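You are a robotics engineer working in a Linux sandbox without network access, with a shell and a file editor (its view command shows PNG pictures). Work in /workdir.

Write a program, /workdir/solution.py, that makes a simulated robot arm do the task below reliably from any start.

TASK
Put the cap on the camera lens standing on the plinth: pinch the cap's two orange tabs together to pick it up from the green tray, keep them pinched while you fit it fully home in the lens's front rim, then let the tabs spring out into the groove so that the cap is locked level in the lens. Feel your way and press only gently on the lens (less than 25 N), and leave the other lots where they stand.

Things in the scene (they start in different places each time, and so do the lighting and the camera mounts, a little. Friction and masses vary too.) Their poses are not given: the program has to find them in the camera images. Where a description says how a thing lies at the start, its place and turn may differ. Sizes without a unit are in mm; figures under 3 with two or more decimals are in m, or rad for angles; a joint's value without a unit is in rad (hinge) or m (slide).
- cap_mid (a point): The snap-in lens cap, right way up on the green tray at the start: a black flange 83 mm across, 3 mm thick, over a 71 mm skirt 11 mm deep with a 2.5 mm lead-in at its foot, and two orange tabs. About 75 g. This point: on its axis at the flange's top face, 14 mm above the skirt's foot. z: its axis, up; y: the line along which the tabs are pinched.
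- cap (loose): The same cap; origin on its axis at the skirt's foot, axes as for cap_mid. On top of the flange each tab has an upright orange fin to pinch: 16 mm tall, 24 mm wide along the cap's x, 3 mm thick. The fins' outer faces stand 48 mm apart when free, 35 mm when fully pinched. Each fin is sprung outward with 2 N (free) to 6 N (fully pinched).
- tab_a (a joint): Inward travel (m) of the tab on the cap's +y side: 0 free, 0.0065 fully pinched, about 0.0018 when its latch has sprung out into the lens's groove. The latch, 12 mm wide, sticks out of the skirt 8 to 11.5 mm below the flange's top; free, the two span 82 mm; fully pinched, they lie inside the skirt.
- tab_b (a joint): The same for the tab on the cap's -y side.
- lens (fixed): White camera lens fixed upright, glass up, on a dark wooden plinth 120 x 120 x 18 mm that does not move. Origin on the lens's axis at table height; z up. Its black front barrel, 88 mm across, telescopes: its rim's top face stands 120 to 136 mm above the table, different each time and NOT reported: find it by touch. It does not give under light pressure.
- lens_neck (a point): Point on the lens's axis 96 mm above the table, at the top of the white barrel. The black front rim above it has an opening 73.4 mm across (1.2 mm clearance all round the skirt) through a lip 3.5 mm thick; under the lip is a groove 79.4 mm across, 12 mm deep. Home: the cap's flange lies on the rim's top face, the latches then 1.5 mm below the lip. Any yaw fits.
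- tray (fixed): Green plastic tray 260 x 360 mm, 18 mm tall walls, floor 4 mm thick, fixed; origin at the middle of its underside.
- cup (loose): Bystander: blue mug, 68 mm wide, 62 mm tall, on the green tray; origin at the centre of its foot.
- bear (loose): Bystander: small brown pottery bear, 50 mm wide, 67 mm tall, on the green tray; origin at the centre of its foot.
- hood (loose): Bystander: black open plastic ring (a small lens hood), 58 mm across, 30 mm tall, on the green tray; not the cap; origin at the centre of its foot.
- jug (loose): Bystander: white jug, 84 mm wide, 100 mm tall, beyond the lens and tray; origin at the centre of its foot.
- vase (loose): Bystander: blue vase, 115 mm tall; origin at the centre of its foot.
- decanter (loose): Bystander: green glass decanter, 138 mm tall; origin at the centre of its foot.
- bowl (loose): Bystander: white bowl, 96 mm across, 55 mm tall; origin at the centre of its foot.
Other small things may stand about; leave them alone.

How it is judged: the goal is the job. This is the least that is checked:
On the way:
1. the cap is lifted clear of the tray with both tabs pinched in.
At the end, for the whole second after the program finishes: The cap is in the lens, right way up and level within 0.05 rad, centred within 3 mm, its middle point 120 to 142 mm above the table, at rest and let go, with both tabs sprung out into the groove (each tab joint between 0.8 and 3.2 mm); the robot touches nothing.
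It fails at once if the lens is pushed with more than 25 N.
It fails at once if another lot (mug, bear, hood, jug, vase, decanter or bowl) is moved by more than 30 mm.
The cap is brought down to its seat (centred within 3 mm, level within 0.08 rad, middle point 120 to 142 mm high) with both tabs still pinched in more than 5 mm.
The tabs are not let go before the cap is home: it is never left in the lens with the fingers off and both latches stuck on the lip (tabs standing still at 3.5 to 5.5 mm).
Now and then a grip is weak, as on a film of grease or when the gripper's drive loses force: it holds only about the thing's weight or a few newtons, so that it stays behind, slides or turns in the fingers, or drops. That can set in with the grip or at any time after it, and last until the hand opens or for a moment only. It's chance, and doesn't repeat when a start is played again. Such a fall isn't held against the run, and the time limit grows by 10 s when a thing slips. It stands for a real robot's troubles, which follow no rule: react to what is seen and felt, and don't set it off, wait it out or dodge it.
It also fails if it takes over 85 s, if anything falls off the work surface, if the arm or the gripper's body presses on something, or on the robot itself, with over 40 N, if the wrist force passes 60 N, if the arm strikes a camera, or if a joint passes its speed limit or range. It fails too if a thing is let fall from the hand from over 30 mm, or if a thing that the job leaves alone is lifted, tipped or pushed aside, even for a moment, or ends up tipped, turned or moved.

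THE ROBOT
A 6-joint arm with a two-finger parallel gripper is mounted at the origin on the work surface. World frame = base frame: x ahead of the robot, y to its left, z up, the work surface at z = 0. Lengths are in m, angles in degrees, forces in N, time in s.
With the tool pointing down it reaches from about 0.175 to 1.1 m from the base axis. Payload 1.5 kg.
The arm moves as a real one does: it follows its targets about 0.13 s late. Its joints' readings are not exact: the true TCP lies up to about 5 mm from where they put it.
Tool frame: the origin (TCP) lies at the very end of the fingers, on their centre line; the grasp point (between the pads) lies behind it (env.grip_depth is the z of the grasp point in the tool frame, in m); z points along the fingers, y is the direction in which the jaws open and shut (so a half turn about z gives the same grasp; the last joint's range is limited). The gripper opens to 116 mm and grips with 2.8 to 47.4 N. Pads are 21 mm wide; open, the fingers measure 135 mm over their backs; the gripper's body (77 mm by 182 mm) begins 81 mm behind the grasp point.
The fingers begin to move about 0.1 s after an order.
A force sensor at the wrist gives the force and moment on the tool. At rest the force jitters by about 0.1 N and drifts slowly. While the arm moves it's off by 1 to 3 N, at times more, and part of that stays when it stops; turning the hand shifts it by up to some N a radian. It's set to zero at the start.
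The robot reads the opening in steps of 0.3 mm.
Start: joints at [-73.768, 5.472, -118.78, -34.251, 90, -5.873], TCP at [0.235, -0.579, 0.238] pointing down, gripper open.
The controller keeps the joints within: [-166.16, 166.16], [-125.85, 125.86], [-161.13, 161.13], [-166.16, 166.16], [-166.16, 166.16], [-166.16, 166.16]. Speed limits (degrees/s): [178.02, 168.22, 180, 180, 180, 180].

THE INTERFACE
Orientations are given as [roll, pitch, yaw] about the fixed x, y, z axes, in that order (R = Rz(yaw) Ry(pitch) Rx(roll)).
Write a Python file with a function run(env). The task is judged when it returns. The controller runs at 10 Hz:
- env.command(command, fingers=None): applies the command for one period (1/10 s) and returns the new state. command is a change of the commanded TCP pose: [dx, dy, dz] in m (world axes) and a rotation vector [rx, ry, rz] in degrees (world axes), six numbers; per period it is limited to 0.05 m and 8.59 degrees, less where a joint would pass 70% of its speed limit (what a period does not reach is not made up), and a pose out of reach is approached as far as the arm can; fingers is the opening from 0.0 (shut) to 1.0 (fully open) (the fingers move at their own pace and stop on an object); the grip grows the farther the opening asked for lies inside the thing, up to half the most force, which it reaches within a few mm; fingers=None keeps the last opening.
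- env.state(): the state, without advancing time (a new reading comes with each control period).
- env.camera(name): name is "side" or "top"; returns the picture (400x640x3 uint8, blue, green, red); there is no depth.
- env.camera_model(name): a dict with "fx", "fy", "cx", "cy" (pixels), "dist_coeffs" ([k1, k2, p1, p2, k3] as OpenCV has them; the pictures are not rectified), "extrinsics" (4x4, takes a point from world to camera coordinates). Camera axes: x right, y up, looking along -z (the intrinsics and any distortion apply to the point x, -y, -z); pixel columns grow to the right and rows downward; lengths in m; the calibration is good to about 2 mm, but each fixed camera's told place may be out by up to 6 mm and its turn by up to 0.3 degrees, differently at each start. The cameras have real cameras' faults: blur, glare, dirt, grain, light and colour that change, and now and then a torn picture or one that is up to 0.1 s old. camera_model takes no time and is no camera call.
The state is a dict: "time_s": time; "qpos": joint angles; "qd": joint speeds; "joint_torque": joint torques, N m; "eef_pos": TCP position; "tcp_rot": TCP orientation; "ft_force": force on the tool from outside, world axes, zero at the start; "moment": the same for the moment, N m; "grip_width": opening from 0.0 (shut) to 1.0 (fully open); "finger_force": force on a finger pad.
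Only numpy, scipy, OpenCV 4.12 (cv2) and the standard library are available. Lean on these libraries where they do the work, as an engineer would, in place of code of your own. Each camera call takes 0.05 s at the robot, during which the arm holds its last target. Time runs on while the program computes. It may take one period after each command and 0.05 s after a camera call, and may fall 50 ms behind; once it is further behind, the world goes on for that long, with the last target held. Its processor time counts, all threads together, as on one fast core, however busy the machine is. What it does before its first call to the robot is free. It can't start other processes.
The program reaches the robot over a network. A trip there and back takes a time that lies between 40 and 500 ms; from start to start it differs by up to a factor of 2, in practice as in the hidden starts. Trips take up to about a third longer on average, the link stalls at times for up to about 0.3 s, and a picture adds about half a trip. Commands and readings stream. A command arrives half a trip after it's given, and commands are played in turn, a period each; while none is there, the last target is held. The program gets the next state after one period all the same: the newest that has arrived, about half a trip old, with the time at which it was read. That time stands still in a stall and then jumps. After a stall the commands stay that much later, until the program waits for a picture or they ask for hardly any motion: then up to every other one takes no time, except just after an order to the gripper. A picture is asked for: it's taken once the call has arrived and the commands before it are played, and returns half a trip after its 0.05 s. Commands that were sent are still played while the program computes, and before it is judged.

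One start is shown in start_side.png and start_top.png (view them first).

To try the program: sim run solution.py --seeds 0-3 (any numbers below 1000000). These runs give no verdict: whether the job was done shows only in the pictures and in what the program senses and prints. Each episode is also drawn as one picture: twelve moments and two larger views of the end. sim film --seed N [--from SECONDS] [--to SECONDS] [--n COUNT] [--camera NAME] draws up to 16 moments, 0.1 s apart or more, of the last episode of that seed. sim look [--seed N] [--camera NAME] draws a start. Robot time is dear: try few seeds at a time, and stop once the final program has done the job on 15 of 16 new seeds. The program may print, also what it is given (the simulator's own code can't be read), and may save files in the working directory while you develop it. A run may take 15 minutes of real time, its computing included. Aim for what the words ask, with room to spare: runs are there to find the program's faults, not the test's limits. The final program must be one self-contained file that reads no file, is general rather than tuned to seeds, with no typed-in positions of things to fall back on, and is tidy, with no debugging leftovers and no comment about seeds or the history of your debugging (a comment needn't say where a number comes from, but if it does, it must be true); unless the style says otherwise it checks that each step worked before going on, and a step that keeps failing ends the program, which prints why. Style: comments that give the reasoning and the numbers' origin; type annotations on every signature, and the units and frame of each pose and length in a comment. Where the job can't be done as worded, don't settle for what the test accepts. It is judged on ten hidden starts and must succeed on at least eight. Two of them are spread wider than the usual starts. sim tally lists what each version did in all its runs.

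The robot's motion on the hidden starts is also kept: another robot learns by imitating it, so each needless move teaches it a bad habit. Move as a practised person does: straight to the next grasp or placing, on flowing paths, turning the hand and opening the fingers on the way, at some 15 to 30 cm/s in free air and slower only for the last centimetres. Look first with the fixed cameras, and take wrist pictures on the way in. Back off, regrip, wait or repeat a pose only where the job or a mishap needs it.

View /workdir/start_side.png

View /workdir/start_top.png

```bash
cd /workdir; ls -la; sim --help; sim run --help; sim look --help; sim film --help; nproc; python3 -V; python3 -c "import matplotlib"
```

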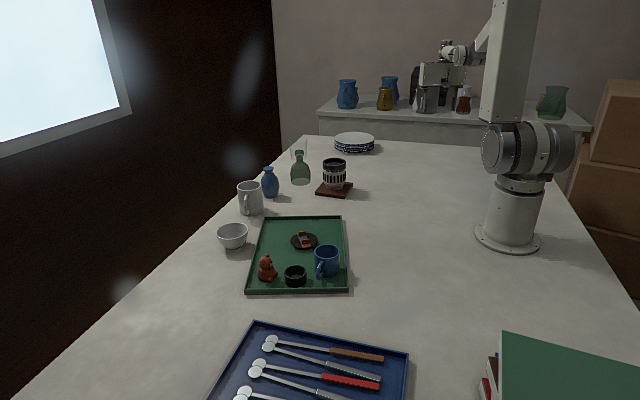

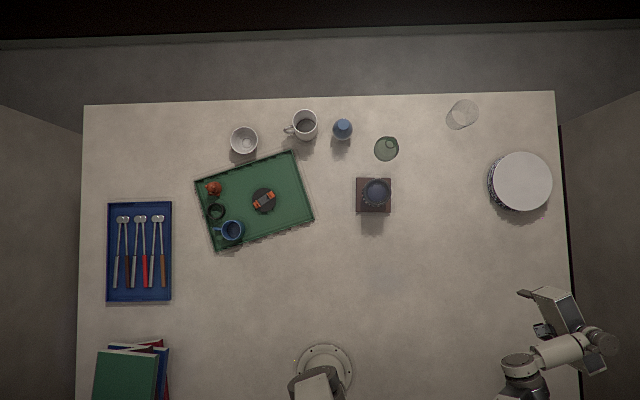

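```text
total 752
drwxr-xr-x  3 agent agent   4096 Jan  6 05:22 .
drwxr-xr-x 23 root  root    4096 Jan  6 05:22 ..
drwxr-xr-x  2 agent agent   4096 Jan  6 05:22 pics
-rw-r--r--  1 agent agent 381818 Jan  1  1970 start_side.png
-rw-r--r--  1 agent agent 372521 Jan  1  1970 start_top.png
usage: sim [-h] {run,look,film,tally} ...

positional arguments:
  {run,look,film,tally}

options:
  -h, --help            show this help message and exit
usage: sim run [-h] [--seeds SEEDS] [--film] program

positional arguments:
  program

options:
  -h, --help     show this help message and exit
  --seeds SEEDS
  --film
usage: sim look [-h] [--seed SEED] [--camera CAMERA]

options:
  -h, --help       show this help message and exit
  --seed SEED
  --camera CAMERA
usage: sim film [-h] [--seed SEED] [--from START] [--to STOP] [--n N]
                [--camera CAMERA]

options:
  -h, --help       show this help message and exit
  --seed SEED
  --from START
  --to STOP
  --n N
  --camera CAMERA
4
Python 3.13.15
Traceback (most recent call last):
  File "<string>", line 1, in <module>
    import matplotlib
ModuleNotFoundError: No module named 'matplotlib'
```

```bash
cd /workdir; for s in 1 2 3 4 5 6; do sim look --seed $s; done; ls pics; sim tally
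cat > probe.py <<'E'
import numpy as np, cv2, pickle, time
def run(env):
    s=env.state(); print(s); print(env.grip_depth, [a for a in dir(env) if not a.startswith('_')])
    d={}
    for n in ('top','side'):
        d[n]=env.camera_model(n); print(d[n])
        d[n+'_im']=[env.camera(n) for i in range(3)]
        print(env.state()['time_s'])
    pickle.dump(d,open('data/p_%d.pkl'%int(time.time()*1000),'wb'))
E
mkdir -p data; sim run probe.py --seeds 0-1; ls data
```

```text
picture: /workdir/pics/look_1.png
picture: /workdir/pics/look_2.png
picture: /workdir/pics/look_3.png
picture: /workdir/pics/look_4.png
picture: /workdir/pics/look_5.png
picture: /workdir/pics/look_6.png
look_1.png
look_2.png
look_3.png
look_4.png
look_5.png
look_6.png
no runs yet
seed 0: ran (3.43 s)
  peaks (forces smoothed over 0.04 s; joint_speed as a share of its limit): {'wrist_N': 0.02, 'joint_speed': 0.0}
  printed:
    {'time_s': 0.0, 'qpos': array([ -73.76838705,    5.50130201, -118.82144958,  -34.23282044,
             90.00033883,   -5.87303964]), 'qd': array([ 0.05918332, -0.02828978, -0.09274117, -0.01403064, -0.1009871 ,
            0.00626193]), 'joint_torque': array([ 2.34248862e-02, -2.05141818e+01,  2.07158600e+01, -2.39367469e+00,
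           -9.98346468e-03,  1.31635973e-02]), 'eef_pos': array([ 0.23502517, -0.57861699,  0.23768635]), 'tcp_rot': array([-1.79990461e+02,  8.94244304e-02, -6.78953402e+01]), 'ft_force': array([0., 0., 0.]), 'moment': array([-4.43421261e-05, -6.23907880e-04,  3.77408365e-04]), 'finger_force': 0.0, 'grip_width': 1.0008877779693157}
    -0.0115 ['IKError', 'camera', 'camera_model', 'command', 'grip_depth', 'state']
    {'fx': 366.18, 'fy': 366.23, 'cx': 321.49, 'cy': 195.12, 'dist_coeffs': array([-0.03299,  0.0374 ,  0.00034, -0.00014, -0.01302]), 'extrinsics': array([[-0.00733933, -0.99997141,  0.00181905, -0.0128335 ],
           [ 0.99387146, -0.00709389,  0.11031413, -0.60840018],
           [-0.11029807,  0.00261753,  0.99389511, -1.20659465],
           [ 0.        ,  0.        ,  0.        ,  1.        ]])}
    0.9667
    {'fx': 366.35, 'fy': 366.46, 'cx': 321.98, 'cy': 193.03, 'dist_coeffs': array([-0.0326 ,  0.03686, -0.00016, -0.00024, -0.01284]), 'extrinsics': array([[-0.94719047, -0.3202034 ,  0.01732027,  0.56593707],
           [ 0.14888689, -0.3912982 ,  0.90814009, -0.16795935],
           [-0.28401215,  0.8627604 ,  0.41830801, -1.08705239],
           [ 0.        ,  0.        ,  0.        ,  1.        ]])}
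    2.0333
seed 1: ran (2.73 s)
  peaks (forces smoothed over 0.04 s; joint_speed as a share of its limit): {'wrist_N': 0.02, 'joint_speed': 0.0}
  printed:
    {'time_s': 0.0, 'qpos': array([ -73.76828563,    5.50139495, -118.82159102,  -34.23292139,
             90.00036748,   -5.87277138]), 'qd': array([-0.00683463,  0.01824827, -0.07866068,  0.02172877,  0.08272025,
            0.08956143]), 'joint_torque': array([  0.03054737, -20.55725143,  20.73211599,  -2.388797  ,
             0.02631115,   0.03061175]), 'eef_pos': array([ 0.23502605, -0.57861564,  0.23768422]), 'tcp_rot': array([-1.79990419e+02,  8.95542742e-02, -6.78955070e+01]), 'ft_force': array([0., 0., 0.]), 'moment': array([0.00723145, 0.00482069, 0.00272489]), 'finger_force': 0.0, 'grip_width': 1.0008877779693157}
    -0.0115 ['IKError', 'camera', 'camera_model', 'command', 'grip_depth', 'state']
    {'fx': 366.18, 'fy': 366.23, 'cx': 321.49, 'cy': 195.12, 'dist_coeffs': array([-0.03299,  0.0374 ,  0.00034, -0.00014, -0.01302]), 'extrinsics': array([[-2.00586691e-02, -9.99793262e-01, -3.32906855e-03,
             9.97478528e-03],
           [ 9.92669547e-01, -2.03124578e-02,  1.19140986e-01,
            -6.04113051e-01],
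           [-1.19183977e-01, -9.14855354e-04,  9.92871766e-01,
            -1.22414456e+00],
           [ 0.00000000e+00,  0.00000000e+00,  0.00000000e+00,
             1.00000000e+00]])}
    0.65
    {'fx': 366.35, 'fy': 366.46, 'cx': 321.98, 'cy': 193.03, 'dist_coeffs': array([-0.0326 ,  0.03686, -0.00016, -0.00024, -0.01284]), 'extrinsics': array([[-0.95376403, -0.29987337, -0.02025171,  0.57280392],
           [ 0.11016361, -0.41148212,  0.90473557, -0.14199467],
           [-0.27963932,  0.86067324,  0.42549198, -1.10883786],
           [ 0.        ,  0.        ,  0.        ,  1.        ]])}
    1.375
2 run
p_1799212981005.pkl
p_1799212981913.pkl
```

```bash
cd /workdir; python3 -c "
import cv2,numpy as np
ims=[cv2.imread(f'pics/look_{i}.png') for i in range(1,7)]
print(ims[0].shape)
cv2.imwrite('pics/all.png',np.vstack([np.hstack(ims[i:i+1]) for i in range(0,3)]))
cv2.imwrite('pics/all2.png',np.vstack([np.hstack(ims[i:i+1]) for i in range(3,6)]))
t=cv2.imread('start_top.png');s=cv2.imread('start_side.png')
z=lambda im,x,y:cv2.resize(im[y-30:y+30,x-35:x+35],None,fx=9,fy=9,interpolation=cv2.INTER_CUBIC)
cv2.imwrite('pics/z.png',np.vstack([np.hstack([z(t,264,200),z(t,374,195)]),np.hstack([z(s,304,240),z(s,334,176)])]))
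"
```

View /workdir/pics/all.png

View /workdir/pics/all2.png

View /workdir/pics/z.png

```text
(400, 640, 3)
```

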